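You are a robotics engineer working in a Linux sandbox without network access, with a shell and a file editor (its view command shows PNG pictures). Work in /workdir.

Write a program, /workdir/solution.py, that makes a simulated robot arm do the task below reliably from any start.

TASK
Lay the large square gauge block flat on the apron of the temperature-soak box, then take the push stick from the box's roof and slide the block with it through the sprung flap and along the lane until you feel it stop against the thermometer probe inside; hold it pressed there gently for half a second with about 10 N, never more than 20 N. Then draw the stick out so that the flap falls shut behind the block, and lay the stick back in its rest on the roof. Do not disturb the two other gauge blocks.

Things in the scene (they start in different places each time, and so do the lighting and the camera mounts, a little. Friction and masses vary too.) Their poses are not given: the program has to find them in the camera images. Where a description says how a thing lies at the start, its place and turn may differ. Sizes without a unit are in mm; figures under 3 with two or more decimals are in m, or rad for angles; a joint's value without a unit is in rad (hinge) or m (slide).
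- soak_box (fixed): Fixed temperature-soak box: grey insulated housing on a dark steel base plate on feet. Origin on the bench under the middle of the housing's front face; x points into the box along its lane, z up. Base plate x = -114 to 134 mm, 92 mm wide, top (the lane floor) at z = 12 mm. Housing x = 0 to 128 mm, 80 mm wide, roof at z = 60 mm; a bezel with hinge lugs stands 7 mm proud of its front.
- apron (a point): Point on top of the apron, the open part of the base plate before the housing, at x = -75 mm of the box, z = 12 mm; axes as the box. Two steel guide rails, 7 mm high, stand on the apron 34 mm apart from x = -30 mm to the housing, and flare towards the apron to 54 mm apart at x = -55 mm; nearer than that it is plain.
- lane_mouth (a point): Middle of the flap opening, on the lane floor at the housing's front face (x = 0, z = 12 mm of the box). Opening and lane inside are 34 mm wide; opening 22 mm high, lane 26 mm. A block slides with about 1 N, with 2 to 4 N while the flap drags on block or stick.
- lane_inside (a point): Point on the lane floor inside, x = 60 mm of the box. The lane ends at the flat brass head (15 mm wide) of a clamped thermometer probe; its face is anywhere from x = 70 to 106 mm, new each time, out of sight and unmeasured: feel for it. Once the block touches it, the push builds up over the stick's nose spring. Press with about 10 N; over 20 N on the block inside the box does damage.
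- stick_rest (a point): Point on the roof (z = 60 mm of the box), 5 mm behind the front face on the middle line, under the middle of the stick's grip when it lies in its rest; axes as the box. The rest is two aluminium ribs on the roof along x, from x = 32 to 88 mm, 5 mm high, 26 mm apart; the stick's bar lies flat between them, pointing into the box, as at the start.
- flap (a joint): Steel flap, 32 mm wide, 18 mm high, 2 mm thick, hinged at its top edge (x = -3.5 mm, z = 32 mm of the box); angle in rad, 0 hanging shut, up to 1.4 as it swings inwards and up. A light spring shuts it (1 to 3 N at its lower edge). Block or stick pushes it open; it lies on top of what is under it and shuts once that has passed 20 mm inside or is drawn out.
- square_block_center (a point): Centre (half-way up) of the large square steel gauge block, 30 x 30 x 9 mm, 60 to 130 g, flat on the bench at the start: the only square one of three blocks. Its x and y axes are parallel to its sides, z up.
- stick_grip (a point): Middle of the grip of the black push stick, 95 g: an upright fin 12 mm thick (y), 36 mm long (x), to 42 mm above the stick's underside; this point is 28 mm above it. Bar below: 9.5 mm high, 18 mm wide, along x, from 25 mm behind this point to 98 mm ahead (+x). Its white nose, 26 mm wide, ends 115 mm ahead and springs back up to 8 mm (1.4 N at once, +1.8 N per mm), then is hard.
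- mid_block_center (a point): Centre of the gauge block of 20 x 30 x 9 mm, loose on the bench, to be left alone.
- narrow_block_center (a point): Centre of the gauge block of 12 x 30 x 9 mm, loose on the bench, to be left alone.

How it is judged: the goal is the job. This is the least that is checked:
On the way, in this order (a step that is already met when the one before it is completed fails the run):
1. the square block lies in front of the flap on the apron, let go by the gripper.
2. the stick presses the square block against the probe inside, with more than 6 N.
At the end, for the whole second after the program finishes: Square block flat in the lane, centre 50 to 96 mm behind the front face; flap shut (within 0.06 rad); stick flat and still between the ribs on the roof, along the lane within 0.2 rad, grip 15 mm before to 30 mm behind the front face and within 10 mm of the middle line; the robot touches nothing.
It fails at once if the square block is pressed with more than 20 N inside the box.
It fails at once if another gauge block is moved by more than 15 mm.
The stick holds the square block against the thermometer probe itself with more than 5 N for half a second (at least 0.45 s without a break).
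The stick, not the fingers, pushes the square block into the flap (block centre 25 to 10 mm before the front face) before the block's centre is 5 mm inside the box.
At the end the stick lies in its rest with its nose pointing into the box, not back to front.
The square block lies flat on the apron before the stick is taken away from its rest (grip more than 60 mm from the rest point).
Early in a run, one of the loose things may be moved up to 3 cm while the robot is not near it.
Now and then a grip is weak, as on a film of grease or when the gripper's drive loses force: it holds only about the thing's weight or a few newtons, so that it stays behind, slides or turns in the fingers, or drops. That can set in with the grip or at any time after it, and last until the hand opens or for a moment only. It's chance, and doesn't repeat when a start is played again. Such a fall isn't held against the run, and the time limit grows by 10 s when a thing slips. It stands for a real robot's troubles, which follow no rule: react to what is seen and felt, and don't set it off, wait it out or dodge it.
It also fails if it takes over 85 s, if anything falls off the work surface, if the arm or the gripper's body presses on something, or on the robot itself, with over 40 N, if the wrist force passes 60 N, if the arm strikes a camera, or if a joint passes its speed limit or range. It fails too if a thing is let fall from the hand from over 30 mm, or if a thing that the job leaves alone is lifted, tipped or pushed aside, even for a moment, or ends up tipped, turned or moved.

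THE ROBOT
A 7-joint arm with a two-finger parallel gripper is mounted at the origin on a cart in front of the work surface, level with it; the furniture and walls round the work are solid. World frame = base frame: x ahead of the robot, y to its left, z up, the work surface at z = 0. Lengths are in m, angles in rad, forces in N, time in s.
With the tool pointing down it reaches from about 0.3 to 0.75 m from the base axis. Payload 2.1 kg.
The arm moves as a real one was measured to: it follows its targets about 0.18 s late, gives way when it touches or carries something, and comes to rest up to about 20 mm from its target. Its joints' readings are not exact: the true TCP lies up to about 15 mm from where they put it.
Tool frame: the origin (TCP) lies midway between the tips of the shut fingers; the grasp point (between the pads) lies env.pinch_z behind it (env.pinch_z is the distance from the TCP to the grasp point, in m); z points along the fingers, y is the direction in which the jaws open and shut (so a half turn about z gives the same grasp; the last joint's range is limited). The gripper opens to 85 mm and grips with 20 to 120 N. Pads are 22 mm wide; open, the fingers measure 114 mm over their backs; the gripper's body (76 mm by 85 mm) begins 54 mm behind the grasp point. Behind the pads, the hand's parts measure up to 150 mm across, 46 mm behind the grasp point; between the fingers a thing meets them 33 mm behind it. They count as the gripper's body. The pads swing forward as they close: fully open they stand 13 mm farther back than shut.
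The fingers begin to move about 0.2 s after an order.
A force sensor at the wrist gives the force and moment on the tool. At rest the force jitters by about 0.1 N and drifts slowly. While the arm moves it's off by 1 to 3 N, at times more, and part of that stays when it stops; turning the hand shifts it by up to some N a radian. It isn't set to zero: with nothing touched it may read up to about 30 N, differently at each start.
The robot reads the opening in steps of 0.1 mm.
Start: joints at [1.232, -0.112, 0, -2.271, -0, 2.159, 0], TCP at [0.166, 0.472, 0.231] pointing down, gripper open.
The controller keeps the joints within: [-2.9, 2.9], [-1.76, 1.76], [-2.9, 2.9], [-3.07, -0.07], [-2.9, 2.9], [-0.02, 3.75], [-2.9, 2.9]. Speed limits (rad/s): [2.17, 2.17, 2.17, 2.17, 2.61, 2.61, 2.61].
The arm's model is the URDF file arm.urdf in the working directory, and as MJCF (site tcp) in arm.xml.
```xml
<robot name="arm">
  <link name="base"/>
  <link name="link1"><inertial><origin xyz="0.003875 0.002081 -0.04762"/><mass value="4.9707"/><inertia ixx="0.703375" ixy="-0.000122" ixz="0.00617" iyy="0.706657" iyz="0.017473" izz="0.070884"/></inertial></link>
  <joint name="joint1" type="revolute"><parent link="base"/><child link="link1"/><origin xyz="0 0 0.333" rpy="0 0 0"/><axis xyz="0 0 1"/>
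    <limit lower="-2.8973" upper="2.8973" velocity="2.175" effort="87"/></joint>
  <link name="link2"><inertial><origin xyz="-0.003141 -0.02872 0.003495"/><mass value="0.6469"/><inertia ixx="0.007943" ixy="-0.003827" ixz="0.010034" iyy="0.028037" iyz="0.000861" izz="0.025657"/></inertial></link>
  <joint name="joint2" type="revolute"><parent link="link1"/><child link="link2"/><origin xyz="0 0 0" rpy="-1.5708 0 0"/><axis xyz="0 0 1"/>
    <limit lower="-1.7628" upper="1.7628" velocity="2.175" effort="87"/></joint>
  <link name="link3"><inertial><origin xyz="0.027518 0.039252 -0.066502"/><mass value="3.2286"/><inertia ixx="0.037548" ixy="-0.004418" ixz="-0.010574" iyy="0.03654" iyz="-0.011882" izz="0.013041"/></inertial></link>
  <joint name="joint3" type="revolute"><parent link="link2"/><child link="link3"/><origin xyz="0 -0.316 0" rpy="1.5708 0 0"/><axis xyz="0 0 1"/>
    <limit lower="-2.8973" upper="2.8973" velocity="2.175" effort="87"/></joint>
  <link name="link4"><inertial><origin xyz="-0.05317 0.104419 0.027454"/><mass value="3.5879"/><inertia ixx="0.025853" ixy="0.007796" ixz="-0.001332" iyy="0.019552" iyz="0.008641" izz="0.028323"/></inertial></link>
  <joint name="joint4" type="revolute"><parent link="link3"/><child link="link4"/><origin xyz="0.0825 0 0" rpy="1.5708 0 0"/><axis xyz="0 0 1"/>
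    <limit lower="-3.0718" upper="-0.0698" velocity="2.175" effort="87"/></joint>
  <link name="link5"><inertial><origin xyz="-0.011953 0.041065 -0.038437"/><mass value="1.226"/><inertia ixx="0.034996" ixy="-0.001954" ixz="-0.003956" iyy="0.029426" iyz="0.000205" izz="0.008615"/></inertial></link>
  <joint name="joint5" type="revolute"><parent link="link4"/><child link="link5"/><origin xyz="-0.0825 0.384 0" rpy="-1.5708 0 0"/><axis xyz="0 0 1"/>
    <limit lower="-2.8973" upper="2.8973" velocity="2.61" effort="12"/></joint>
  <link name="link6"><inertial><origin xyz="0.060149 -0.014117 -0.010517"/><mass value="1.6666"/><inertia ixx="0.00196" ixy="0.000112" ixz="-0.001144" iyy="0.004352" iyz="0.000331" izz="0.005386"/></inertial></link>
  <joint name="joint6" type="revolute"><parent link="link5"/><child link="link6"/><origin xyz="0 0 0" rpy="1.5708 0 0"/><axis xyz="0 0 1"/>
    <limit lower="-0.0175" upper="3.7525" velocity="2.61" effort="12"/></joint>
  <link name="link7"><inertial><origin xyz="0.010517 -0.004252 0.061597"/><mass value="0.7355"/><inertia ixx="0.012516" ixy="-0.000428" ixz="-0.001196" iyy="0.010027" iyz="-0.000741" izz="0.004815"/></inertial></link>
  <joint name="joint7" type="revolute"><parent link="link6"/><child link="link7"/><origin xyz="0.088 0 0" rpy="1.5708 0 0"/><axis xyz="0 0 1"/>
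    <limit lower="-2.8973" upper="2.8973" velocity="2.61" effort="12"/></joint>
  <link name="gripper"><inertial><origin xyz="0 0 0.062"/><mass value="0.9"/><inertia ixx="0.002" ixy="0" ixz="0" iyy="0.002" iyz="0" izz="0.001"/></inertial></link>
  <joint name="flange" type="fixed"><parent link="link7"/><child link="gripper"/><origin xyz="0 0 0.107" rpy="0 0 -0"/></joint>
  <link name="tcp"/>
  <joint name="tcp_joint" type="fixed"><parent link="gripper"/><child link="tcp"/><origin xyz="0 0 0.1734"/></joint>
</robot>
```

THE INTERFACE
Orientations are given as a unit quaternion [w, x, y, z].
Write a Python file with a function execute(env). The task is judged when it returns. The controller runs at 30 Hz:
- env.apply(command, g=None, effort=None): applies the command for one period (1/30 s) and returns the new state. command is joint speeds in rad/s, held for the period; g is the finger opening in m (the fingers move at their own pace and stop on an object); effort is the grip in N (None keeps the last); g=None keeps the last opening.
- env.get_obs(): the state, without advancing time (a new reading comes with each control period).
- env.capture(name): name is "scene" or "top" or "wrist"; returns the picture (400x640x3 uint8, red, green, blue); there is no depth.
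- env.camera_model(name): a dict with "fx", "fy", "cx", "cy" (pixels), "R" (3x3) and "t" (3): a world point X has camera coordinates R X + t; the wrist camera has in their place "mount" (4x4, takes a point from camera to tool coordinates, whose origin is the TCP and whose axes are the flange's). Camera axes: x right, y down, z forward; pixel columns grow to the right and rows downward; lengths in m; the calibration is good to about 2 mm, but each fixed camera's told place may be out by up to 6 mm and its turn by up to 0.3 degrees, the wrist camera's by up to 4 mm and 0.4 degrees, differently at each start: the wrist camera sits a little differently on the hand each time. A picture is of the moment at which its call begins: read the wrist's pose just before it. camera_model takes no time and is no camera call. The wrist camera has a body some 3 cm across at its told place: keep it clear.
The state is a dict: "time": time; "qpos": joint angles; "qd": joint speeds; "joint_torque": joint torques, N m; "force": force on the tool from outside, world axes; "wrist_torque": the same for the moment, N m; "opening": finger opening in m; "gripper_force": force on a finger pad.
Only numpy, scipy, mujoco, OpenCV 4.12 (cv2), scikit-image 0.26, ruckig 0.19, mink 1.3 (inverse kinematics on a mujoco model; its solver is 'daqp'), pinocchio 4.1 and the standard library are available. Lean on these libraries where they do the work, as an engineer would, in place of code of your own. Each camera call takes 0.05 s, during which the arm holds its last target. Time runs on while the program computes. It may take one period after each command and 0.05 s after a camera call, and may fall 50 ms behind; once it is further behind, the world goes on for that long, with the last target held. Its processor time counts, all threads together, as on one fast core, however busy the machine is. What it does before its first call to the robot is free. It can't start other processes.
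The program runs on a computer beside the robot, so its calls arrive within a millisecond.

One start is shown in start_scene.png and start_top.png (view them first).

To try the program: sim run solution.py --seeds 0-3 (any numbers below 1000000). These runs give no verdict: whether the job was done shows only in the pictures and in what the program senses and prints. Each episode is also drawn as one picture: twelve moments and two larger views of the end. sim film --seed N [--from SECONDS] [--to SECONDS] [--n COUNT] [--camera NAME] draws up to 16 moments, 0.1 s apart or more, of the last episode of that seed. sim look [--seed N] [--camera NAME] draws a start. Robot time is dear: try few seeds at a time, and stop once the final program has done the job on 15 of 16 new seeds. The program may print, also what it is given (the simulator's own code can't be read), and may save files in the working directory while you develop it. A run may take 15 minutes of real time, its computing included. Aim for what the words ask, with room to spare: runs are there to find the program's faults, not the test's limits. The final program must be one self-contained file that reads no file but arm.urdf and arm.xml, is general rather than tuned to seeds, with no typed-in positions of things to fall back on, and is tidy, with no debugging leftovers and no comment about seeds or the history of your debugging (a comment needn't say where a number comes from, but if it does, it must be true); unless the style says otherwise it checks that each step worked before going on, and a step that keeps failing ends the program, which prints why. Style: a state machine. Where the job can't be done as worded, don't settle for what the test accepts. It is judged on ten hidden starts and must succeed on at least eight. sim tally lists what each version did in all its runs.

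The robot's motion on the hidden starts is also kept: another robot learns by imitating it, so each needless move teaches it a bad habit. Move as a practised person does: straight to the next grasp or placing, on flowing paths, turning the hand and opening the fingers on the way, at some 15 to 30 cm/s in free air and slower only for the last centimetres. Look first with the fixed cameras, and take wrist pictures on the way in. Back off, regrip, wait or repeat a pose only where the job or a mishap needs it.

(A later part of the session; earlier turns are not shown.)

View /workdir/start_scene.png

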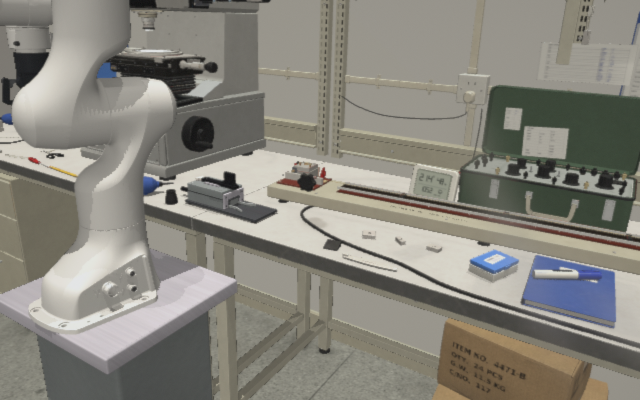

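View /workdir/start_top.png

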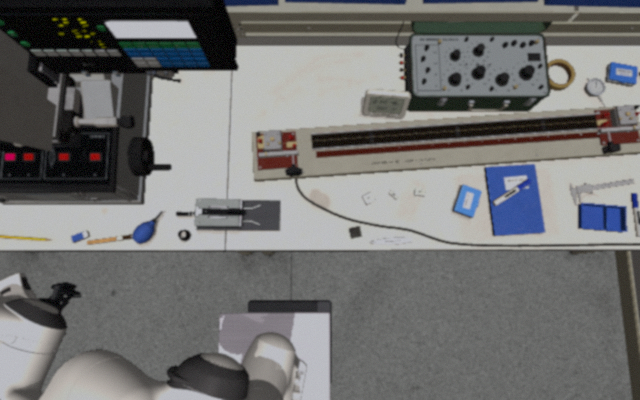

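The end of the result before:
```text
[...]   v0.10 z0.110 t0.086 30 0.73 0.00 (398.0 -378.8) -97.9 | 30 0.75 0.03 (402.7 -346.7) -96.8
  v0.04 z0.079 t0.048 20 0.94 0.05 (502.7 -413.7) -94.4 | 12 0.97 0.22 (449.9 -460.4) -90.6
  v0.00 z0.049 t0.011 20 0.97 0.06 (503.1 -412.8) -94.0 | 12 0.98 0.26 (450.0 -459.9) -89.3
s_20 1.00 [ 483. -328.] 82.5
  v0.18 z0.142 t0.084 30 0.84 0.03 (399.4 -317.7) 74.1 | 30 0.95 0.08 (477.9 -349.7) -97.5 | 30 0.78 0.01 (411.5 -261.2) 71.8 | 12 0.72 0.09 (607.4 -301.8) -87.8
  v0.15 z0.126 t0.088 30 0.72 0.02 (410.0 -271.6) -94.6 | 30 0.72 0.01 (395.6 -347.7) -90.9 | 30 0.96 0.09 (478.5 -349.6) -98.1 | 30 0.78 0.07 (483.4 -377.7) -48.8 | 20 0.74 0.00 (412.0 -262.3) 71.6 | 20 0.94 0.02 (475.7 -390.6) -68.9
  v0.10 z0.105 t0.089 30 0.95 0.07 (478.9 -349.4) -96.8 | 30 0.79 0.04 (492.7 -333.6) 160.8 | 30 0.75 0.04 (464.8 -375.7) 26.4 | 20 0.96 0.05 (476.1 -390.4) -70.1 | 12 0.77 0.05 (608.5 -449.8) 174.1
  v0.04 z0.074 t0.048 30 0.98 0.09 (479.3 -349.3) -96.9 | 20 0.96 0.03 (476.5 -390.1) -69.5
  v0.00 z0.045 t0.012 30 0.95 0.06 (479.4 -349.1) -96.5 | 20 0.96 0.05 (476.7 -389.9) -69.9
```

```bash
cd /workdir; python - <<'E'
s=open('src/d_label.py').read()
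a=s.index("        for exposure in"); b=s.index("        return self.normalised(np.dstack")
s=s[:a]+'''        for exposure in (0.015, 0.03):
            half = travel[::-1] * exposure / 2 / self.STEP
            if 1.2 < norm(half) < 10:
                shifts = np.rint(np.linspace(-1, 1, 9)[:, None] * half).astype(int)
                banks.append(sum(np.roll(self.glyphs, shift, (0, 1)) for shift in shifts))
'''+s[b:]
s=s.replace("match < 0.72","match < 0.86").replace(".max() < 0.55",".max() < 0.7")
s=s.replace("""            windows = self.normalised(np.lib""","""            if np.sort(patch[rim])[-rim.sum() // 4] > 0.4 * patch[~rim].max():
                continue
            windows = self.normalised(np.lib""").replace("        bank, found =","        rim = norm(np.indices((2 * border + 1,) * 2) - border, axis=0) > self.HALF + 2\n        bank, found =")
open('src/d_label.py','w').write(s)
s=open('src/a_head.py').read()
s=s.replace("DOWN = frame(roll=np.pi)\n","")
open('src/a_head.py','w').write(s)
E
OMP_NUM_THREADS=1 OPENBLAS_NUM_THREADS=1 python tlab.py | cut -c1-140
cat > src/e_arm.py <<'E'
# ---------------------------------------------------------------- motion

# The hand is steered by a pose [x, y, z, yaw, pitch, roll] of its "upright" frame: origin at the
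# TCP, z from the fingertips to the wrist, x towards the side on which the wrist camera sits.
UPRIGHT = np.diag([-1.0, 1.0, -1.0, 1.0])


def tool_frame(pose):
    return frame(pose[:3], *pose[3:]) @ UPRIGHT


class Stroke:
    """A straight move that eases in and out. Strokes add up, so overlapping ones make a flowing path."""

    def __init__(self, delta, start, duration, ramp_in, ramp_out):
        self.delta, self.start, self.end = delta, start, start + duration
        self.ramp_in, self.ramp_out = ramp_in, ramp_out
        self.rate = 1 / (duration - (ramp_in + ramp_out) / 2)

    def at(self, t):
        def run_up(s, ramp):
            u = min(max(s / ramp, 0), 1)
            return ramp * (u ** 3 - u ** 4 / 2) + max(s - ramp, 0)

        t = min(t, self.end)
        return self.delta * self.rate * (run_up(t - self.start, self.ramp_in)
                                         - run_up(t - self.end + self.ramp_out, self.ramp_out))


class Arm:
    """Makes the arm follow a sum of strokes closely, in spite of its lag, softness and friction."""
    # The arm's response, fitted to recorded moves: joint and Cartesian springs and dampers,
    # joint friction, a steady torque error, and the delay of its targets.
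    SPRING = np.array([47, 36, 61, 29, 35, 34, 9.0]), np.repeat([275, 16.5], 3)
    DAMPER = np.array([5.1, 6.3, 5.2, 5.4, 3.0, 2.8, 0.86]), np.repeat([25, 2.1], 3)
    FRICTION = np.array([0.6, 1.15, 0.7, 1.0, 0.58, 0.74, 0.5])
    PULL = np.array([0.38, 0.94, -0.26, -0.73, 0.23, 0.02, 0.05])
    DELAY = 0.085
    TOP_SPEED = np.array([2.17] * 4 + [2.61] * 3) * 0.9
    TURN_SPEED = 1.1
    GAIN, RATE_GAIN, INTEGRAL_GAIN, CREEP = 1.0, 0.12, 3.0, 0.7

    def __init__(self, env, scene):
        self.env, self.scene, self.kin = env, scene, Kinematics()
        self.ik = mink.Configuration(self.kin.model)
        self.reach = mink.FrameTask("tcp", "site", position_cost=1.0, orientation_cost=0.5)
        self.elbow = mink.PostureTask(self.kin.model, cost=[0, 0, 0.1, 0, 0, 0, 0])
        self.elbow.set_target(np.zeros(7))
        self.limits = [mink.ConfigurationLimit(self.kin.model, min_distance_from_limits=0.08)]
        self.obs = env.get_obs()
        self.target = np.array(self.obs["qpos"])
        self.ik.update(self.target)
        T = self.kin(self.target)[0] @ UPRIGHT
        self.base = np.r_[T[:3, 3], angles(T)]
        self.base[3] %= 2 * np.pi
        self.strokes = []
        self.reading_error = np.zeros((2, 7))
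        self.integral = np.zeros(7)
        self.forces = [np.array(self.obs["force"])]
        self.opening, self.effort = None, None

    @property
    def now(self):
        return self.obs["time"]

    @property
    def q(self):
        return np.array(self.obs["qpos"])

    @property
    def goal(self):
        return self.base + sum(stroke.delta for stroke in self.strokes)

    @property
    def time_left(self):
        return max([0.0] + [stroke.end - self.now for stroke in self.strokes])

    def plan(self, t):
        return self.base + sum(stroke.at(t) for stroke in self.strokes)

    def force(self, periods=3):
        return np.mean(self.forces[-periods:], axis=0)

    def go(self, pose, speed, ramp=0.45, blend=0.0):
        """Add a stroke to pose; it sets in blend seconds before the planned strokes end."""
        delta = np.asarray(pose) - self.goal
        travel = max(norm(delta[:3]) / speed, norm(delta[3:]) / self.TURN_SPEED)
        self.add(delta, max(travel, ramp) + ramp, ramp, max(0.0, self.time_left - blend))

    def add(self, delta, duration, ramp=None, wait=0.0):
        ramp = ramp or duration / 2
        self.strokes.append(Stroke(np.asarray(delta, float), self.now + self.DELAY + wait, duration, ramp, ramp))

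    def steer(self, pose):
        """Bend the planned path, from now on, so that it ends at pose."""
        delta = np.asarray(pose) - self.goal
        size = max(norm(delta[:3]), 0.15 * norm(delta[3:]))
        self.add(delta, max(0.3 + 2.5 * np.sqrt(size), min(0.6 * self.time_left, 0.8)))

    def halt(self, within=0.2):
        """Drop the plan and come smoothly to rest."""
        t = self.now + self.DELAY
        place, velocity = self.plan(t), (self.plan(t + 0.01) - self.plan(t - 0.01)) / 0.02
        lead = 0.3
        brake = Stroke(velocity * (lead + within / 2), t - lead - 0.005, lead + within + 0.005, 0.01, within)
        self.base, self.strokes = place - brake.at(t), [brake]

    def grip(self, opening, effort=None):
        self.opening, self.effort = opening, effort

    def tick(self, pause=0.0):
        """One control period. pause: how long the target will stand still afterwards."""
        self.obs = self.env.get_obs()
        now, q, qd = self.now, self.q, np.array(self.obs["qd"])
        for stroke in [stroke for stroke in self.strokes if stroke.end < now - 0.1]:
            self.base = self.base + stroke.delta
            self.strokes.remove(stroke)
        self.reading_error[0] += 0.25 * (self.scene.joints - self.reading_error[0])
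        self.reading_error[1] += 0.25 * (self.reading_error[0] - self.reading_error[1])

        def joints_at(t):
            self.reach.set_target(mink.SE3.from_matrix(tool_frame(self.plan(t))))
            for _ in range(2):
                speed = mink.solve_ik(self.ik, [self.reach, self.elbow], 1.0, "daqp", 1e-8, limits=self.limits)
                self.ik.integrate_inplace(speed, 1.0)
            return self.ik.q - self.reading_error[1]

        ahead, h = now + DT + self.DELAY + pause / 2, 0.06
        wanted, before, then, after = (joints_at(t) for t in (now, ahead - h - DT / 2, ahead - DT / 2, ahead + h - DT / 2))
        speed, acceleration = (after - before) / (2 * h), (after - 2 * then + before) / h ** 2
        wanted_speed = (joints_at(now + 0.02) - wanted) / 0.02
        J = self.kin(q)[1]
        spring, damper = (np.diag(joint) + J.T * cartesian @ J for joint, cartesian in (self.SPRING, self.DAMPER))
        error = wanted - q
        rub = self.FRICTION * np.tanh(speed / 0.02 + self.CREEP * np.tanh(error / 0.002))
        self.integral = np.clip(self.integral + self.INTEGRAL_GAIN * DT * np.clip(error, -0.004, 0.004), -0.02, 0.02)
        torque = self.kin.inertia() @ acceleration + damper @ speed + rub - self.PULL
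        target = (then + speed * DT / 2 + np.linalg.solve(spring, torque)
                  + self.GAIN * error + self.RATE_GAIN * (wanted_speed - qd) + self.integral)
        command = np.clip((target - self.target) / DT, -self.TOP_SPEED, self.TOP_SPEED)
        self.target = self.target + command * DT
        self.obs = self.env.apply(command, self.opening, self.effort)
        self.forces = self.forces[-30:] + [np.array(self.obs["force"])]
        self.debug = (wanted, q, now)  #DBG


E
cat > tctl.py <<'E'
import glob,sys,time
import osim
from lib import plot
exec(''.join(open(f).read() for f in sorted(glob.glob('src/[a-e]*.py'))))
np.set_printoptions(precision=2,suppress=True,linewidth=170)
class Env:
    def __init__(s,x): s.s=osim.Sim(x,np.array([1.232,-.1062,0,-2.2708,0,2.1593,0])); s.t=0; s.r=np.random.default_rng(0); s.cmd=[]
    def get_obs(s): return dict(time=s.t,qpos=s.s.d.qpos+s.r.normal(0,2e-5,7),qd=s.s.d.qvel+s.r.normal(0,.002,7),force=np.zeros(3),opening=.08)
    def apply(s,v,g=None,e=None): s.s.step(v); s.t+=DT; s.cmd.append(v); return s.get_obs()
    def cap(s): s.s.step(np.zeros(7),18); s.t+=.06
class S: joints=np.zeros(7)
def run(x,pl=False,**kw):
    env=Env(x); a=Arm(env,S); a.__dict__.update(kw); L=[]; ends=[]
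    def fin(ex=.3):
        T=a.now+a.time_left+ex;k=0
        while a.now<T:
            k+=1; c=k%15==0; a.tick(.06*c); w,q,t=a.debug; Tw,Tq=a.kin(w)[0],a.kin(q)[0]; L.append((t,(Tq-Tw)[:3,3]*1e3,Rotation.from_matrix(Tq[:3,:3]@Tw[:3,:3].T).as_rotvec()*1e3,a.obs['qd']))
            if c: env.cap()
        ends.append(np.r_[norm(L[-1][1]),norm(L[-1][2])])
    a.go([.45,.1,.17,3.2,0,0],.3,.6); a.go([.49,-.35,.05,2.4,0,0],.28,.6,.6); a.go([.49,-.35,.003,2.4,0,0],.06,.4,.5); fin()
    a.go([.49,-.35,.035,2.4,0,0],.1,.3); a.go([.45,.03,.035,1.5,0,0],.25,.5,.35); a.go([.45,.03,.014,1.5,0,0],.04,.3,.3); fin()
    a.go([.45,.03,.08,1.5,0,0],.15,.3);a.go([.455,.1,.073,1.5,0,0],.12,.3,.3); fin()
    a.go([.455,.1,.09,1.5,0,0],.1,.3);a.go([.44,-.11,.09,1.5,0,0],.2,.4,.3);a.go([.44,-.11,.028,1.5,0,0],.1,.4,.6); a.go([.45,.03,.028,1.5,0,0],.07,.4,.1); fin(1.5)
    t,E,R,V=map(np.array,zip(*L))
    if pl: plot([('pos',t,E),('rot',t,R),('qd',t,V),('cmd',t,env.cmd)],'m.png',h=250)
    return '%.2f %.2f %.2f'%(np.sqrt((E**2).sum(1).mean()),np.sqrt((R**2).sum(1).mean()),np.std(np.diff(env.cmd,axis=0))),np.array(ends).T.ravel()
x=np.load('dyn.npy'); x2=x.copy(); x2[18:25]*=[.8,1.2,1.3,.8,.6,.7,1.2]; x2[25:32]*=.5; x2[32]=.09; x2[[2,4]]*=.8
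if __name__=='__main__':
  for kw in [{},dict(GAIN=.5),dict(GAIN=2,RATE_GAIN=.25),dict(RATE_GAIN=0.05),dict(RATE_GAIN=.25),dict(CREEP=0),dict(CREEP=1.5),dict(INTEGRAL_GAIN=1),dict(INTEGRAL_GAIN=6),dict(DELAY=.06),dict(DELAY=.07)]:
    print(kw,*run(x,**kw),'\n      ',*run(x2,**kw))
  t=time.process_time(); run(x2,True); print(time.process_time()-t)
E
OMP_NUM_THREADS=1 OPENBLAS_NUM_THREADS=1 python tctl.py
```

View /workdir/m.png

```text
p1 0.96 [ 481. -316.] 59.99999999999999
  v0.00 z0.152 t0.012 30 0.90 0.08 (509.9 -336.5) -121.1
  v0.01 z0.139 t0.012 30 0.92 0.05 (509.8 -336.5) -120.2 | 20 0.93 0.04 (499.9 -443.8) -106.1
  v0.00 z0.073 t0.012 30 0.96 0.10 (509.5 -336.1) -120.5 | 20 0.95 0.04 (499.7 -443.4) -107.0
  v0.00 z0.068 t0.011 30 0.95 0.09 (509.5 -336.0) -120.4 | 20 0.95 0.05 (499.6 -443.4) -106.3
  v0.00 z0.035 t0.012 30 0.93 0.10 (509.2 -335.7) -119.7 | 20 0.97 0.06 (499.6 -443.2) -105.7
s_4 1.00 [ 496. -244.] 82.5
  v0.18 z0.144 t0.017 30 0.92 0.09 (521.0 -258.0) -91.5 | 12 0.91 0.20 (460.3 -322.1) -85.2
  v0.14 z0.128 t0.016 
  v0.10 z0.108 t0.013 
  v0.04 z0.077 t0.012 
  v0.00 z0.047 t0.010 12 0.94 0.21 (461.6 -320.2) -84.8
s_6 1.00 [ 503. -356.] 45.0
  v0.18 z0.143 t0.016 30 0.95 0.06 (524.8 -360.7) -135.5
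  v0.14 z0.127 t0.020 30 0.94 0.06 (525.1 -360.1) -136.0 | 20 0.96 0.04 (522.8 -435.3) -123.9
  v0.10 z0.107 t0.016 30 0.95 0.06 (525.4 -359.6) -135.5
  v0.04 z0.076 t0.013 20 0.95 0.03 (523.4 -434.1) -125.3
  v0.00 z0.046 t0.011 20 0.96 0.06 (523.6 -433.8) -124.1
s_8 1.00 [ 456. -387.] 67.5
  v0.18 z0.144 t0.017 20 0.91 0.04 (528.9 -285.6) -110.9
  v0.15 z0.129 t0.018 30 0.95 0.03 (472.2 -387.0) -116.5
  v0.10 z0.108 t0.017 30 0.97 0.05 (472.5 -386.1) -116.3 | 12 0.91 0.19 (468.7 -462.8) -47.5
  v0.04 z0.077 t0.014 30 0.98 0.07 (472.8 -385.3) -115.4 | 12 0.95 0.20 (469.1 -461.8) -47.3
  v0.00 z0.048 t0.012 30 0.96 0.07 (473.2 -384.6) -114.7 | 12 0.94 0.23 (469.6 -461.3) -51.1
s_9 1.00 [ 527. -206.] 45.0
  v0.18 z0.142 t0.018 20 0.93 0.03 (502.5 -323.6) -115.3
  v0.14 z0.126 t0.018 
  v0.10 z0.106 t0.017 20 0.96 0.04 (503.3 -322.7) -114.8 | 12 0.97 0.19 (515.7 -423.1) -95.6
  v0.04 z0.075 t0.015 20 0.95 0.04 (503.4 -322.3) -113.9 | 12 0.97 0.21 (515.9 -422.3) -97.1
  v0.00 z0.045 t0.011 12 0.96 0.20 (516.2 -421.7) -98.0
s_15 1.00 [ 538. -302.] 75.0
  v0.18 z0.146 t0.014 
  v0.15 z0.130 t0.018 
  v0.10 z0.110 t0.018 
  v0.04 z0.079 t0.014 20 0.94 0.05 (502.7 -413.7) -94.4 | 12 0.97 0.22 (449.9 -460.4) -90.6
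  v0.00 z0.049 t0.012 20 0.97 0.06 (503.1 -412.8) -94.0 | 12 0.98 0.26 (450.0 -459.9) -89.3
s_20 1.00 [ 483. -328.] 82.5
  v0.18 z0.142 t0.016 30 0.95 0.08 (477.9 -349.7) -97.5
  v0.15 z0.126 t0.019 30 0.96 0.09 (478.5 -349.6) -98.1 | 20 0.94 0.02 (475.7 -390.6) -68.9
  v0.10 z0.105 t0.018 30 0.95 0.07 (478.9 -349.4) -96.8 | 20 0.96 0.05 (476.1 -390.4) -70.1
  v0.04 z0.074 t0.013 30 0.98 0.09 (479.3 -349.3) -96.9 | 20 0.96 0.03 (476.5 -390.1) -69.5
  v0.00 z0.045 t0.011 30 0.95 0.06 (479.4 -349.1) -96.5 | 20 0.96 0.05 (476.7 -389.9) -69.9
{} 1.37 3.59 0.09 [1.25 1.18 0.61 0.49 2.43 2.46 0.42 2.01] 
       1.00 2.88 0.10 [0.6  0.87 0.49 0.59 2.06 0.48 1.07 1.84]
{'GAIN': 0.5} 1.65 4.63 0.09 [1.24 1.17 0.71 0.48 2.41 3.52 0.89 2.32] 
       1.12 3.49 0.09 [0.65 0.97 0.47 0.85 1.92 1.21 0.44 1.97]
{'GAIN': 2, 'RATE_GAIN': 0.25} 1.10 2.62 0.11 [1.14 0.83 0.42 0.58 2.59 1.67 1.08 1.69] 
       0.82 2.16 0.12 [0.57 0.53 0.64 0.48 2.14 1.39 0.96 1.55]
{'RATE_GAIN': 0.05} 1.36 3.56 0.09 [1.29 1.2  0.77 0.45 2.72 2.3  1.22 1.91] 
       1.09 2.85 0.09 [0.69 0.52 0.27 0.49 1.96 0.23 1.46 1.5 ]
{'RATE_GAIN': 0.25} 1.42 3.66 0.11 [1.27 1.13 0.55 0.53 2.58 2.77 0.89 1.91] 
       1.01 2.88 0.11 [0.6  0.82 0.59 0.66 2.   1.31 0.62 1.75]
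{'CREEP': 0} 1.53 4.42 0.09 [1.56 1.34 0.55 0.76 3.97 1.21 1.62 2.83] 
       1.08 3.45 0.09 [0.84 1.05 0.71 0.44 4.74 0.31 1.37 1.75]
{'CREEP': 1.5} 1.29 2.94 0.09 [1.02 0.7  0.66 0.4  1.98 1.18 0.55 1.09] 
       0.93 2.48 0.10 [0.48 0.56 0.51 0.37 1.44 0.13 0.98 0.92]
{'INTEGRAL_GAIN': 1} 1.68 3.42 0.09 [1.93 1.22 0.53 0.92 5.06 0.56 1.31 2.25] 
       1.05 2.97 0.10 [0.8  1.02 0.67 1.15 4.08 0.16 1.01 2.55]
{'INTEGRAL_GAIN': 6} 1.15 3.53 0.09 [0.95 1.03 0.82 0.24 1.24 2.5  0.22 0.91] 
       0.98 2.77 0.10 [0.51 0.65 0.37 0.29 1.05 1.06 1.19 0.76]
{'DELAY': 0.06} 0.70 1.63 0.10 [0.44 0.71 0.64 0.26 1.3  1.45 1.71 1.8 ] 
       1.58 3.42 0.11 [0.98 1.04 0.68 0.58 1.08 3.37 1.53 1.51]
{'DELAY': 0.07} 0.78 2.00 0.09 [0.69 0.89 0.47 0.47 2.14 1.11 1.35 1.89] 
       1.19 2.95 0.11 [0.87 1.03 0.63 0.59 1.36 2.87 1.93 1.72]
0.5713119500000001
```

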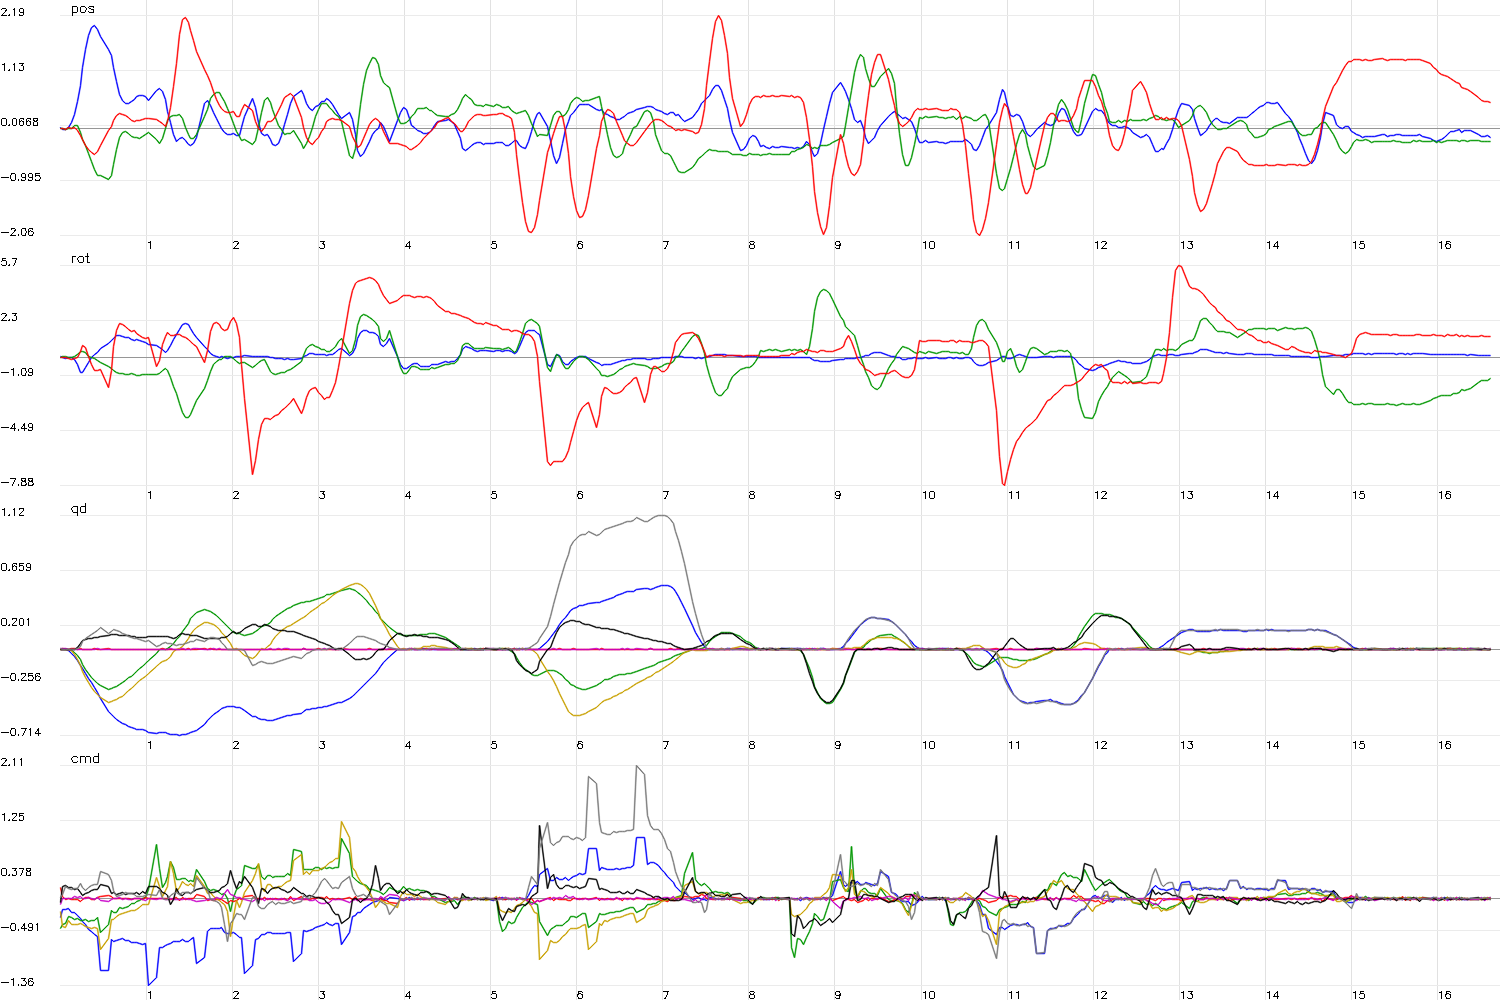

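```bash
cd /workdir; python - <<'E'
s=open('src/e_arm.py').read()
s=s.replace("DELAY = 0.085","DELAY = 0.068").replace("1.0, 0.12, 3.0, 0.7","1.3, 0.15, 5.0, 1.2")
s=s.replace("+ rub - self.PULL","+ rub - self.PULL + J[:3].T @ self.load").replace("        self.opening, self.effort = None, None","        self.load = np.zeros(3)\n        self.opening, self.effort = None, None")
open('src/e_arm.py','w').write(s)
s=open('src/a_head.py').read()
s=s.replace("[[-114, -46, 6]","[[-114, -46, 5.5]")
open('src/a_head.py','w').write(s)
E
cat > src/f_job.py <<'E'
# ---------------------------------------------------------------- the job

class Mishap(Exception):
    """A step went wrong; carries the state that deals with it."""

    def __init__(self, state, why):
        super().__init__(why)
        self.state = state


class Job:
    BLOCK_OPENING, STICK_OPENING = 45 * MM, 44 * MM
    TIP_CLEARANCE, CARRY_HEIGHT, HOVER_HEIGHT = 2.8 * MM, 40 * MM, 100 * MM
    STICK_GRASP = frame([2 * MM, 0, -14.5 * MM])
    SLIDE_HEIGHT = 2.2 * MM
    PRESS, NOSE_SPRING = 10.0, 1.8 / MM

    def __init__(self, env):
        self.env = env
        self.labels = Labels()
        self.scene = Scene(env.camera_model("wrist"))
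        self.arm = Arm(env, self.scene)
        self.box_seen = False
        self.others = {}

    def run(self):
        state = "survey"
        while state != "done":
            print(f"{self.arm.now:5.1f} s  {state}")
            try:
                state = getattr(self, state)()
            except Mishap as mishap:
                print(mishap); return

    # ---- helpers

    def shoot(self):
        obs = self.env.get_obs()
        self.scene.loosen("joints", [0.0007] * 7)
        self.travel = (self.scene.kin(obs["qpos"])[1] @ obs["qd"])[:2]
        return Shot(self.env.capture("wrist"), obs)

    def follow(self, until=0.0, look=None, period=0.3, stop=None):
        """Run the plan to `until` seconds before its end, taking pictures for look; True if stop() ends it."""
        arm, due = self.arm, self.arm.now
        while arm.time_left > until:
            shooting = look is not None and arm.now >= due
            arm.tick(0.06 if shooting else 0.0)
            if stop is not None and stop():
                return True
            if shooting:
                due = arm.now + period
                look(self.shoot())
        return False

    def wait(self, seconds, stop=None):
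        end = self.arm.now + seconds
        while self.arm.now < end:
            self.arm.tick()
            if stop is not None and stop():
                return True
        return False

    def pose_of(self, upright):
        pose = np.r_[upright[:3, 3], angles(upright)]
        pose[3] = self.arm.goal[3] + wrap(pose[3] - self.arm.goal[3])
        return pose

    def here(self):
        return self.scene.tool(self.arm.q) @ UPRIGHT

    def in_box(self, name):
        return inv(self.scene.pose["box"]) @ self.scene.world(name, self.arm.q)

    def close_on(self, width, effort):
        """Shut the fingers; True if they stop on something of this width."""
        arm = self.arm
        arm.grip(0.0, effort)
        widths = []

        def settled():
            widths.append(arm.obs["opening"])
            return len(widths) > 9 and widths[-3] - widths[-1] < 0.3 * MM and widths[-1] < widths[0] - 2 * MM

        self.wait(1.5, settled)
        return abs(arm.obs["opening"] - width) < 3 * MM

    def let_go(self, opening):
        held = self.arm.obs["opening"]
        self.arm.grip(opening)
        self.wait(1.0, lambda: self.arm.obs["opening"] > min(held + 6 * MM, opening - 2 * MM))

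    def touch_down(self, pose, reach=5 * MM, look=None):
        """Finish the plan a little above pose, then sink until something carries the hand."""
        arm = self.arm
        self.follow(0.25, look)
        arm.go(pose - [0, 0, reach, 0, 0, 0], 0.018, 0.2, 0.25)
        rest = arm.force(8)[2]
        touched = self.follow(stop=lambda: arm.force(2)[2] - rest > 3.0)
        if touched:
            arm.halt(0.1)
            arm.steer(np.r_[arm.goal[:2], self.here()[2, 3], arm.goal[3:]])
        print("   touch", touched, (self.here()[2, 3] - pose[2]) / MM)  #DBG
        return touched

    def see_box(self, shot):
        steps = None if self.box_seen else lattice((0.024, 0.002), (0.024, 0.002), None, None, None, (0.09, 0.03))
        seen = self.scene.fit(shot, "box", steps)
        self.box_seen |= seen
        return seen

    def see_block(self, shot, radius):
        """Read the labels round the square block's expected place; True if it is among them."""
        scene = self.scene
        camera, expected = scene.camera(shot.q), scene.pose["block"][:3, 3]
        found = self.labels.read(shot, camera, scene.tool(shot.q), expected, radius, self.travel)
        print("   labels", [(f[2], round(f[0], 2), round(f[1], 2), (f[3][:3, 3] / MM).round(1).tolist()) for f in found])  #DBG
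        squares = [entry for entry in found if entry[2] == "30" and entry[1] > 0.015]
        self.others.update({name: T for _, _, name, T in found if name != "30"})
        if not squares:
            return False
        T = max(squares, key=lambda entry: entry[0] + entry[1])[3]
        if self.sightings == 0 or norm(T[:3, 3] - expected) > 4 * MM:
            scene.put("block", T, [0.01, 0.01, 0.3 * MM, 0, 0, 0])
            self.sightings = 0
        scene.sight(shot, "block", np.zeros((1, 3)), camera.project(T[:3, 3]), 0.4 + 6 * norm(self.travel))
        yaw = angles(scene.pose["block"])[0]
        scene.pose["block"] = frame(scene.pose["block"][:3, 3], yaw + 0.6 * wrap(angles(T)[0] - yaw, np.pi / 2))
        self.sightings += 1
        return True

    def finger_room(self, centre, heading):
        """Least distance from the open fingers, standing round centre, to anything else on the bench."""
        along, out = np.meshgrid(np.linspace(-11, 11, 5), np.linspace(0, 12, 3))
        finger = np.c_[along.ravel() * MM, self.BLOCK_OPENING / 2 + out.ravel() * MM, np.zeros(15)]
        points = carry(frame(centre, heading), np.vstack([finger, -finger]))
        room = sample(self.clutter_distance, self.bench.cell(points[:, :2])[None]).min()
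        for name, T in self.others.items():
            outside = abs(carry(inv(T), points)[:, :2]) - [BLOCK_SIDE / 2, BLOCK_WIDTH[name] / 2]
            room = min(room, (norm(np.maximum(outside, 0), axis=1) + np.minimum(outside.max(1), 0)).min())
        return room

    def block_grasp(self, height):
        """Hand pose over the square block, with the jaws across whichever pair of sides leaves room."""
        T = self.scene.pose["block"]
        nearest = self.heading + wrap(angles(T)[0] - self.heading, np.pi / 2)
        options = [yaw for yaw in nearest + np.array([0, -0.5, 0.5]) * np.pi
                   if abs(yaw - np.arctan2(T[1, 3], T[0, 3]) - np.pi) < 2.6]
        self.heading = max(options, key=lambda yaw: min(self.finger_room(T[:3, 3], yaw), 7 * MM)
                           - 2 * MM * abs(yaw - self.heading))
        return np.r_[T[:2, 3], T[2, 3] - BLOCK_HEIGHT + height, self.heading, 0, 0]

    def stick_pose(self, nose_x, height):
        """Hand pose that puts the held stick along the lane, with its underside at the given height."""
        stick = self.scene.pose["box"] @ frame([nose_x - NOSE_X, 0, height + GRIP_HEIGHT])
        return self.pose_of(stick @ inv(self.hold) @ UPRIGHT)

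    def nose_x(self):
        return carry(inv(self.scene.pose["box"]) @ self.scene.tool(self.arm.q) @ self.hold, [NOSE_X, 0, 0])[0]

    # ---- states

    def survey(self):
        """Find the box and the square block from above, and the wrist camera's mount from the fingers."""
        scene = self.scene
        picture = np.mean([self.env.capture("top") for _ in range(2)], axis=0)
        if not scene.fit(self.shoot(), "hand", lattice((0.007, 0.0007), (0.007, 0.0007), (0.006, 0.002), None, None, None)):
            raise Mishap("survey", "the fingers were not found in the wrist picture")
        self.bench = BenchMap(picture, Camera(self.env.camera_model("top")), BLOCK_HEIGHT)
        self.clutter_distance = self.bench.STEP * cv2.distanceTransform((~self.bench.clutter).astype(np.uint8), cv2.DIST_L2, 3)
        box, quality = find_box(self.bench)
        self.candidates = find_blocks(self.bench)
        if quality < 0.45 or not self.candidates:
            raise Mishap("survey", "the box or the blocks were not found from above")
        scene.put("box", box, [0.007, 0.007, 0, 0, 0, 0.05])
        scene.put("stick", box @ frame([REST_X, 0, ROOF + GRIP_HEIGHT]), np.zeros(6))
        return "fly_to_block"

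    def fly_to_block(self):
        """Swing over the box, measuring it on the way, towards the likeliest block."""
        arm, scene = self.arm, self.scene
        _, xy, yaw = self.candidates.pop(0)
        scene.put("block", frame([*xy, BLOCK_HEIGHT], yaw), np.zeros(6))
        self.sightings = 0
        box_yaw = angles(scene.pose["box"])[0]
        self.heading = box_yaw + 1.1
        self.obs = arm.obs = self.env.get_obs()
        hover = self.block_grasp(self.HOVER_HEIGHT)
        over_box = carry(scene.pose["box"], [0, 0.02, 0.17])
        arm.go(np.r_[over_box, (arm.goal[3] + hover[3]) / 2, 0, 0], 0.29, 0.6)
        arm.go(hover, 0.27, 0.6, 0.6)
        arm.grip(self.BLOCK_OPENING)

        def distance():
            return norm(self.here()[:2, 3] - over_box[:2])

        def look(shot):
            self.see_box(shot)
            scene.put("stick", scene.pose["box"] @ frame([REST_X, 0, ROOF + GRIP_HEIGHT]), np.zeros(6))

        self.follow(stop=lambda: distance() < 0.09)
        self.follow(0.8, look, 0.25, stop=lambda: distance() > 0.11)
        self.follow(0.6)
        return "grasp_block"

    def grasp_block(self):
        """Come down on the square block, steering by its label, and grip it."""
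        arm, scene = self.arm, self.scene
        height = 30 * MM

        def look(shot):
            if self.see_block(shot, 0.11 if self.sightings == 0 else 0.07):
                arm.steer(self.block_grasp(height))

        arm.go(self.block_grasp(height), 0.11, 0.45, 0.5)
        while True:
            self.follow(0.3, look, 0.2)
            if self.sightings >= 2:
                break
            self.follow()
            look(self.shoot())
            if self.sightings == 0:
                raise Mishap("search_block", "the square block is not where it was expected")
        tips = self.TIP_CLEARANCE - tip_setback(BLOCK_SIDE)
        arm.go(self.block_grasp(tips), 0.06, 0.35, 0.3)
        height = tips
        self.follow(0.45, look, 1.0)
        rest = arm.force(8)[2]
        if self.follow(0.1, stop=lambda: arm.force(2)[2] - rest > 5):
            print("   bump", self.here()[2, 3])  #DBG
        print("   room", self.finger_room(scene.pose["block"][:3, 3], self.heading), self.heading)  #DBG
        if not self.close_on(BLOCK_SIDE, 50):
            raise Mishap("search_block", "the fingers missed the square block")
        offset = (inv(self.here()) @ scene.pose["block"])[:3, 3]
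        print("   offset", offset / MM, arm.obs["opening"])  #DBG
        scene.put("block", UPRIGHT @ frame(offset * [1, 0, 1]), np.zeros(6), in_hand=True)
        return "place_block"

    def place_block(self):
        """Carry the block low, come in along the lane and set it on the apron."""
        arm, scene = self.arm, self.scene

        def over_lane(x, height):
            block = scene.pose["box"] @ frame([x, 0, height + BLOCK_HEIGHT])
            return self.pose_of(block @ inv(scene.pose["block"]) @ UPRIGHT)

        def dropped():
            if arm.obs["opening"] < BLOCK_SIDE - 6 * MM:
                raise Mishap("search_block", "the square block slipped out of the fingers")

        height = self.CARRY_HEIGHT - self.TIP_CLEARANCE
        arm.go(np.r_[arm.goal[:2], self.CARRY_HEIGHT, arm.goal[3:]], 0.12, 0.28)
        gate = over_lane(APRON_X - 0.09, height)
        if norm(arm.goal[:2] - over_lane(APRON_X, 0)[:2]) > 0.13:
            arm.go(gate, 0.24, 0.45, 0.3)
            arm.go(over_lane(APRON_X, height - 8 * MM), 0.19, 0.45, 0.45)
        else:
            arm.go(over_lane(APRON_X, height - 8 * MM), 0.15, 0.4, 0.25)
        arm.go(over_lane(APRON_X, FLOOR + 4 * MM), 0.05, 0.3, 0.3)
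        self.follow(1.05, stop=dropped)

        def look(shot):
            if self.see_box(shot):
                arm.steer(over_lane(APRON_X, FLOOR + 4 * MM))

        self.follow(0.25, look, 0.25, stop=dropped)
        self.touch_down(over_lane(APRON_X, FLOOR))
        dropped()
        self.let_go(self.STICK_OPENING)
        scene.put("block", scene.world("block", arm.q), np.zeros(6))
        return "take_stick"

    def take_stick(self):
        arm, scene = self.arm, self.scene
        scene.put("stick", scene.pose["box"] @ frame([REST_X, 0, ROOF + GRIP_HEIGHT]), [0.01, 0.003, 0, 0, 0, 0.04])

        def grasp(above):
            return self.pose_of(scene.pose["stick"] @ self.STICK_GRASP) + [0, 0, above, 0, 0, 0]

        above = 10 * MM
        arm.go(np.r_[arm.goal[:2], grasp(above)[2], arm.goal[3:]], 0.18, 0.38)
        self.wait(0.3)
        shot = self.shoot()
        self.see_box(shot)
        self.sightings = 0
        self.see_block(shot, 0.03)
        print("   block in box", self.in_box("block")[:3, 3] / MM, wrap(angles(self.in_box("block"))[0], np.pi / 2))  #DBG
        arm.go(grasp(above), 0.15, 0.45, 0.42)
        arm.go(grasp(0), 0.04, 0.3, 0.35)
        seen = []

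        def look(shot):
            self.see_box(shot)
            if scene.fit(shot, "stick", None if seen else lattice((0.032, 0.002), (0.008, 0.001), None, None, None, (0.09, 0.03))):
                seen.append(True)
                arm.steer(grasp(0))
            print("   stick in box", self.in_box("stick")[:3, 3] / MM, angles(self.in_box("stick")))  #DBG

        self.follow(0.85)
        self.follow(0.3, look, 0.25)
        self.follow(0.15)
        if not self.close_on(FIN_WIDTH, 80):
            raise Mishap("find_stick", "the fingers missed the stick")
        held = inv(self.here()) @ scene.pose["stick"]
        print("   held", held[:3, 3] / MM, angles(held), arm.obs["opening"])  #DBG
        self.hold = UPRIGHT @ frame(held[:3, 3] * [1, 0, 1], pitch=angles(held)[1])
        scene.put("stick", self.hold, np.zeros(6), in_hand=True)
        return "push"

    def watch(self, shot):
        pass

    def push(self):
        arm, scene = self.arm, self.scene
        self.watch(self.shoot())
        start = self.in_box("block")[0, 3] - BLOCK_SIDE / 2 - 10 * MM
        slide = FLOOR + self.SLIDE_HEIGHT
        arm.go(self.stick_pose(self.nose_x(), ROOF + 13 * MM), 0.08, 0.22)
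        arm.go(self.stick_pose(start, ROOF + 13 * MM), 0.21, 0.4, 0.25)
        arm.go(self.stick_pose(start, slide), 0.13, 0.42, 0.55)
        self.follow(0.15, self.watch, 0.35)
        lane = scene.pose["box"][:3, 0]
        zero = arm.force(10)
        arm.go(self.stick_pose(34 * MM, slide), 0.06, 0.35, 0.15)
        drags = []

        def resistance(periods=3):
            return (zero - arm.force(periods)) @ lane

        def sliding():
            arm.load = 0.8 * resistance(4) * lane
            if self.nose_x() > 16 * MM:
                drags.append(resistance(1))
            if resistance() > 11:
                raise Mishap("back_off", "the block jammed")

        self.follow(0.3, self.watch, 0.4, sliding)
        drag = np.clip(np.median(drags), 0, 5)
        print("   drag", drag, len(drags))  #DBG
        held = 0.0
        end = arm.now + 6
        while held < 0.6:
            press = resistance() - drag
            wanted = self.nose_x() + min(self.PRESS - press, self.PRESS) / self.NOSE_SPRING
            ahead = (self.stick_pose(wanted, slide) - arm.goal)[:3] @ lane
            arm.add(np.r_[lane * np.clip(0.3 * ahead, -1 * MM, 1 * MM), 0, 0, 0], 0.15)
            arm.load = 0.8 * resistance(4) * lane
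            arm.tick()
            held = held + DT if abs(press - self.PRESS) < 2 else 0.0
            if self.nose_x() > PROBE_X[1] - BLOCK_SIDE + 12 * MM or arm.now > end:
                raise Mishap("back_off", "the probe was not felt")
        print("   pressed", press, self.nose_x())  #DBG
        self.zero = zero
        return "return_stick"

    def return_stick(self):
        arm, scene = self.arm, self.scene
        lane = scene.pose["box"][:3, 0]

        def unload():
            arm.load = 0.8 * arm.load

        arm.go(self.stick_pose(-24 * MM, FLOOR + self.SLIDE_HEIGHT), 0.12, 0.4, 1.0)
        arm.go(self.stick_pose(-24 * MM, ROOF + 12 * MM), 0.15, 0.38, 0.25)
        arm.go(self.stick_pose(REST_X + NOSE_X, ROOF + 12 * MM), 0.2, 0.4, 0.3)
        arm.go(self.stick_pose(REST_X + NOSE_X, ROOF + 4 * MM), 0.04, 0.25, 0.25)
        self.follow(0.25, self.watch, 0.35, unload)
        self.touch_down(self.stick_pose(REST_X + NOSE_X, ROOF))
        self.let_go(self.STICK_OPENING)
        scene.put("stick", scene.world("stick", arm.q), [0.003, 0.003, 0, 0, 0, 0.03])
        arm.go(arm.goal + [0, 0, 0.06, 0, 0, 0], 0.15, 0.35)
        self.follow()
        shot = self.shoot()
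        self.see_box(shot)
        ok = scene.fit(shot, "stick")
        print("   stick in box", ok, self.in_box("stick")[:3, 3] / MM, angles(self.in_box("stick")))  #DBG
        return "done"


def execute(env):
    Job(env).run()
E
cat > src/z_dev.py <<'E'


# ======== dev harness
import pickle, time, traceback
np.set_printoptions(precision=3, suppress=True, linewidth=170)
class Rec:
    def __init__(s, env): s.e = env; s.log = []; s.pics = []; s.job = None; s.pinch_z = env.pinch_z; s.inject = None
    def get_obs(s): return s.e.get_obs()
    def camera_model(s, n): return s.e.camera_model(n)
    def capture(s, n):
        o = s.e.get_obs(); im = s.e.capture(n); sc = s.job.scene
        s.pics.append(dict(n=n, o=o, im=im, fits=[], joints=sc.joints.copy(), pose=dict(sc.pose), cov=sc.cov.copy(), in_hand=set(sc.in_hand))); return im
    def apply(s, v, g=None, e=None):
        if s.inject: g, e = s.inject(s, g, e)
        o = s.e.apply(v, g, e); j = s.job
        s.log.append((v, o, getattr(j.arm, 'debug', None), j.scene.joints.copy(), j.scene.pose['box'])); return o
_fit = Scene.fit
def execute(env):
    r = Rec(env)
    def fit(self, shot, name, *a, **k):
        self.debug = None; ok = _fit(self, shot, name, *a, **k)
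        if self.debug: r.pics[-1]['fits'].append(self.debug)
        if VERBOSE or not ok: print('     fit %.2f %s %s' % (r.pics[-1]['o']['time'], name, ok), self.debug and ('%.2f' % self.debug[-1], len(self.debug[1])))
        return ok
    Scene.fit = fit
    job = Job(r); r.job = job; r.inject = globals().get('INJECT')
    try: job.run()
    except Exception: traceback.print_exc(file=__import__('sys').stdout)
    cams = {n: env.camera_model(n) for n in ('top', 'scene', 'wrist')}
    fn = 'd/run_%d.pkl' % int(abs(cams['top']['t'][0] * 1e7)); print('LOG', fn)
    pickle.dump((cams, r.log, r.pics), open(fn, 'wb'))
E
cat > go.sh <<'E'
#!/bin/bash
# usage: go.sh seeds [verbose] [extra file]
cd /workdir; (cat src/[a-f]*.py; echo "VERBOSE=${2:-0}"; cat src/z_dev.py; [ -n "$3" ] && cat $3) > dev.py
sim run dev.py --seeds $1 > out.txt 2>&1
awk '/^seed .*:/{s=$2; sub(":","",s)} /LOG/{print "mv " $2 " d/r" s ".pkl"}' out.txt | sh
grep -v LOG out.txt
E
chmod +x go.sh; ./go.sh 1 1
```

```text
seed 1: ran (16.28 s, 0.4 s of it while the program computed)
  peaks (forces smoothed over 0.04 s; joint_speed as a share of its limit): {'wrist_N': 19.7, 'joint_speed': 0.56}
  printed:
      0.0 s  survey
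         fit 0.10 hand True ('1.00', 45)
      0.0 s  fly_to_block
         fit 2.25 box True ('0.96', 83)
         fit 2.53 box True ('0.74', 104)
         fit 2.82 box True ('0.81', 93)
      3.9 s  grasp_block
       labels []
       labels []
       labels [('30', np.float32(0.97), np.float32(0.06), [509.1, -335.3, 9.0])]
       labels [('30', np.float32(0.96), np.float32(0.06), [509.0, -335.5, 9.0])]
       labels [('30', np.float32(0.97), np.float32(0.06), [509.5, -334.9, 9.0])]
       labels [('30', np.float32(0.98), np.float32(0.07), [509.0, -335.3, 9.0])]
       room 0.026200177 2.6199861979665426
       offset [ 0.741 -0.107  5.455] 0.028272000000000002
      6.2 s  place_block
         fit 8.13 box True ('1.00', 39)
         fit 8.42 box True ('0.98', 49)
         fit 8.70 box True ('0.89', 36)
       touch True 0.4158815242373895
      9.5 s  take_stick
         fit 9.82 box True ('0.96', 23)
       labels [('30', np.float32(0.95), np.float32(0.07), [465.8, 23.7, 21.4])]
       block in box [-76.639  -1.292  21.394] -0.002116449391329045
         fit 10.67 box True ('0.94', 36)
         fit 10.67 stick True ('0.57', 60)
       stick in box [-7.004  1.984 88.   ] [ 0.003 -0.    -0.   ]
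         fit 10.95 box True ('0.89', 28)
         fit 10.95 stick True ('0.68', 72)
       stick in box [-7.001  1.986 88.   ] [ 0.002  0.    -0.   ]
       held [-2.155  0.57  14.041] [-0.    -0.     0.001] 0.010830000000000001
     11.9 s  push
    the block jammed
seed 1 drawn, picture: /workdir/pics/film_17_1.png
1 run
```

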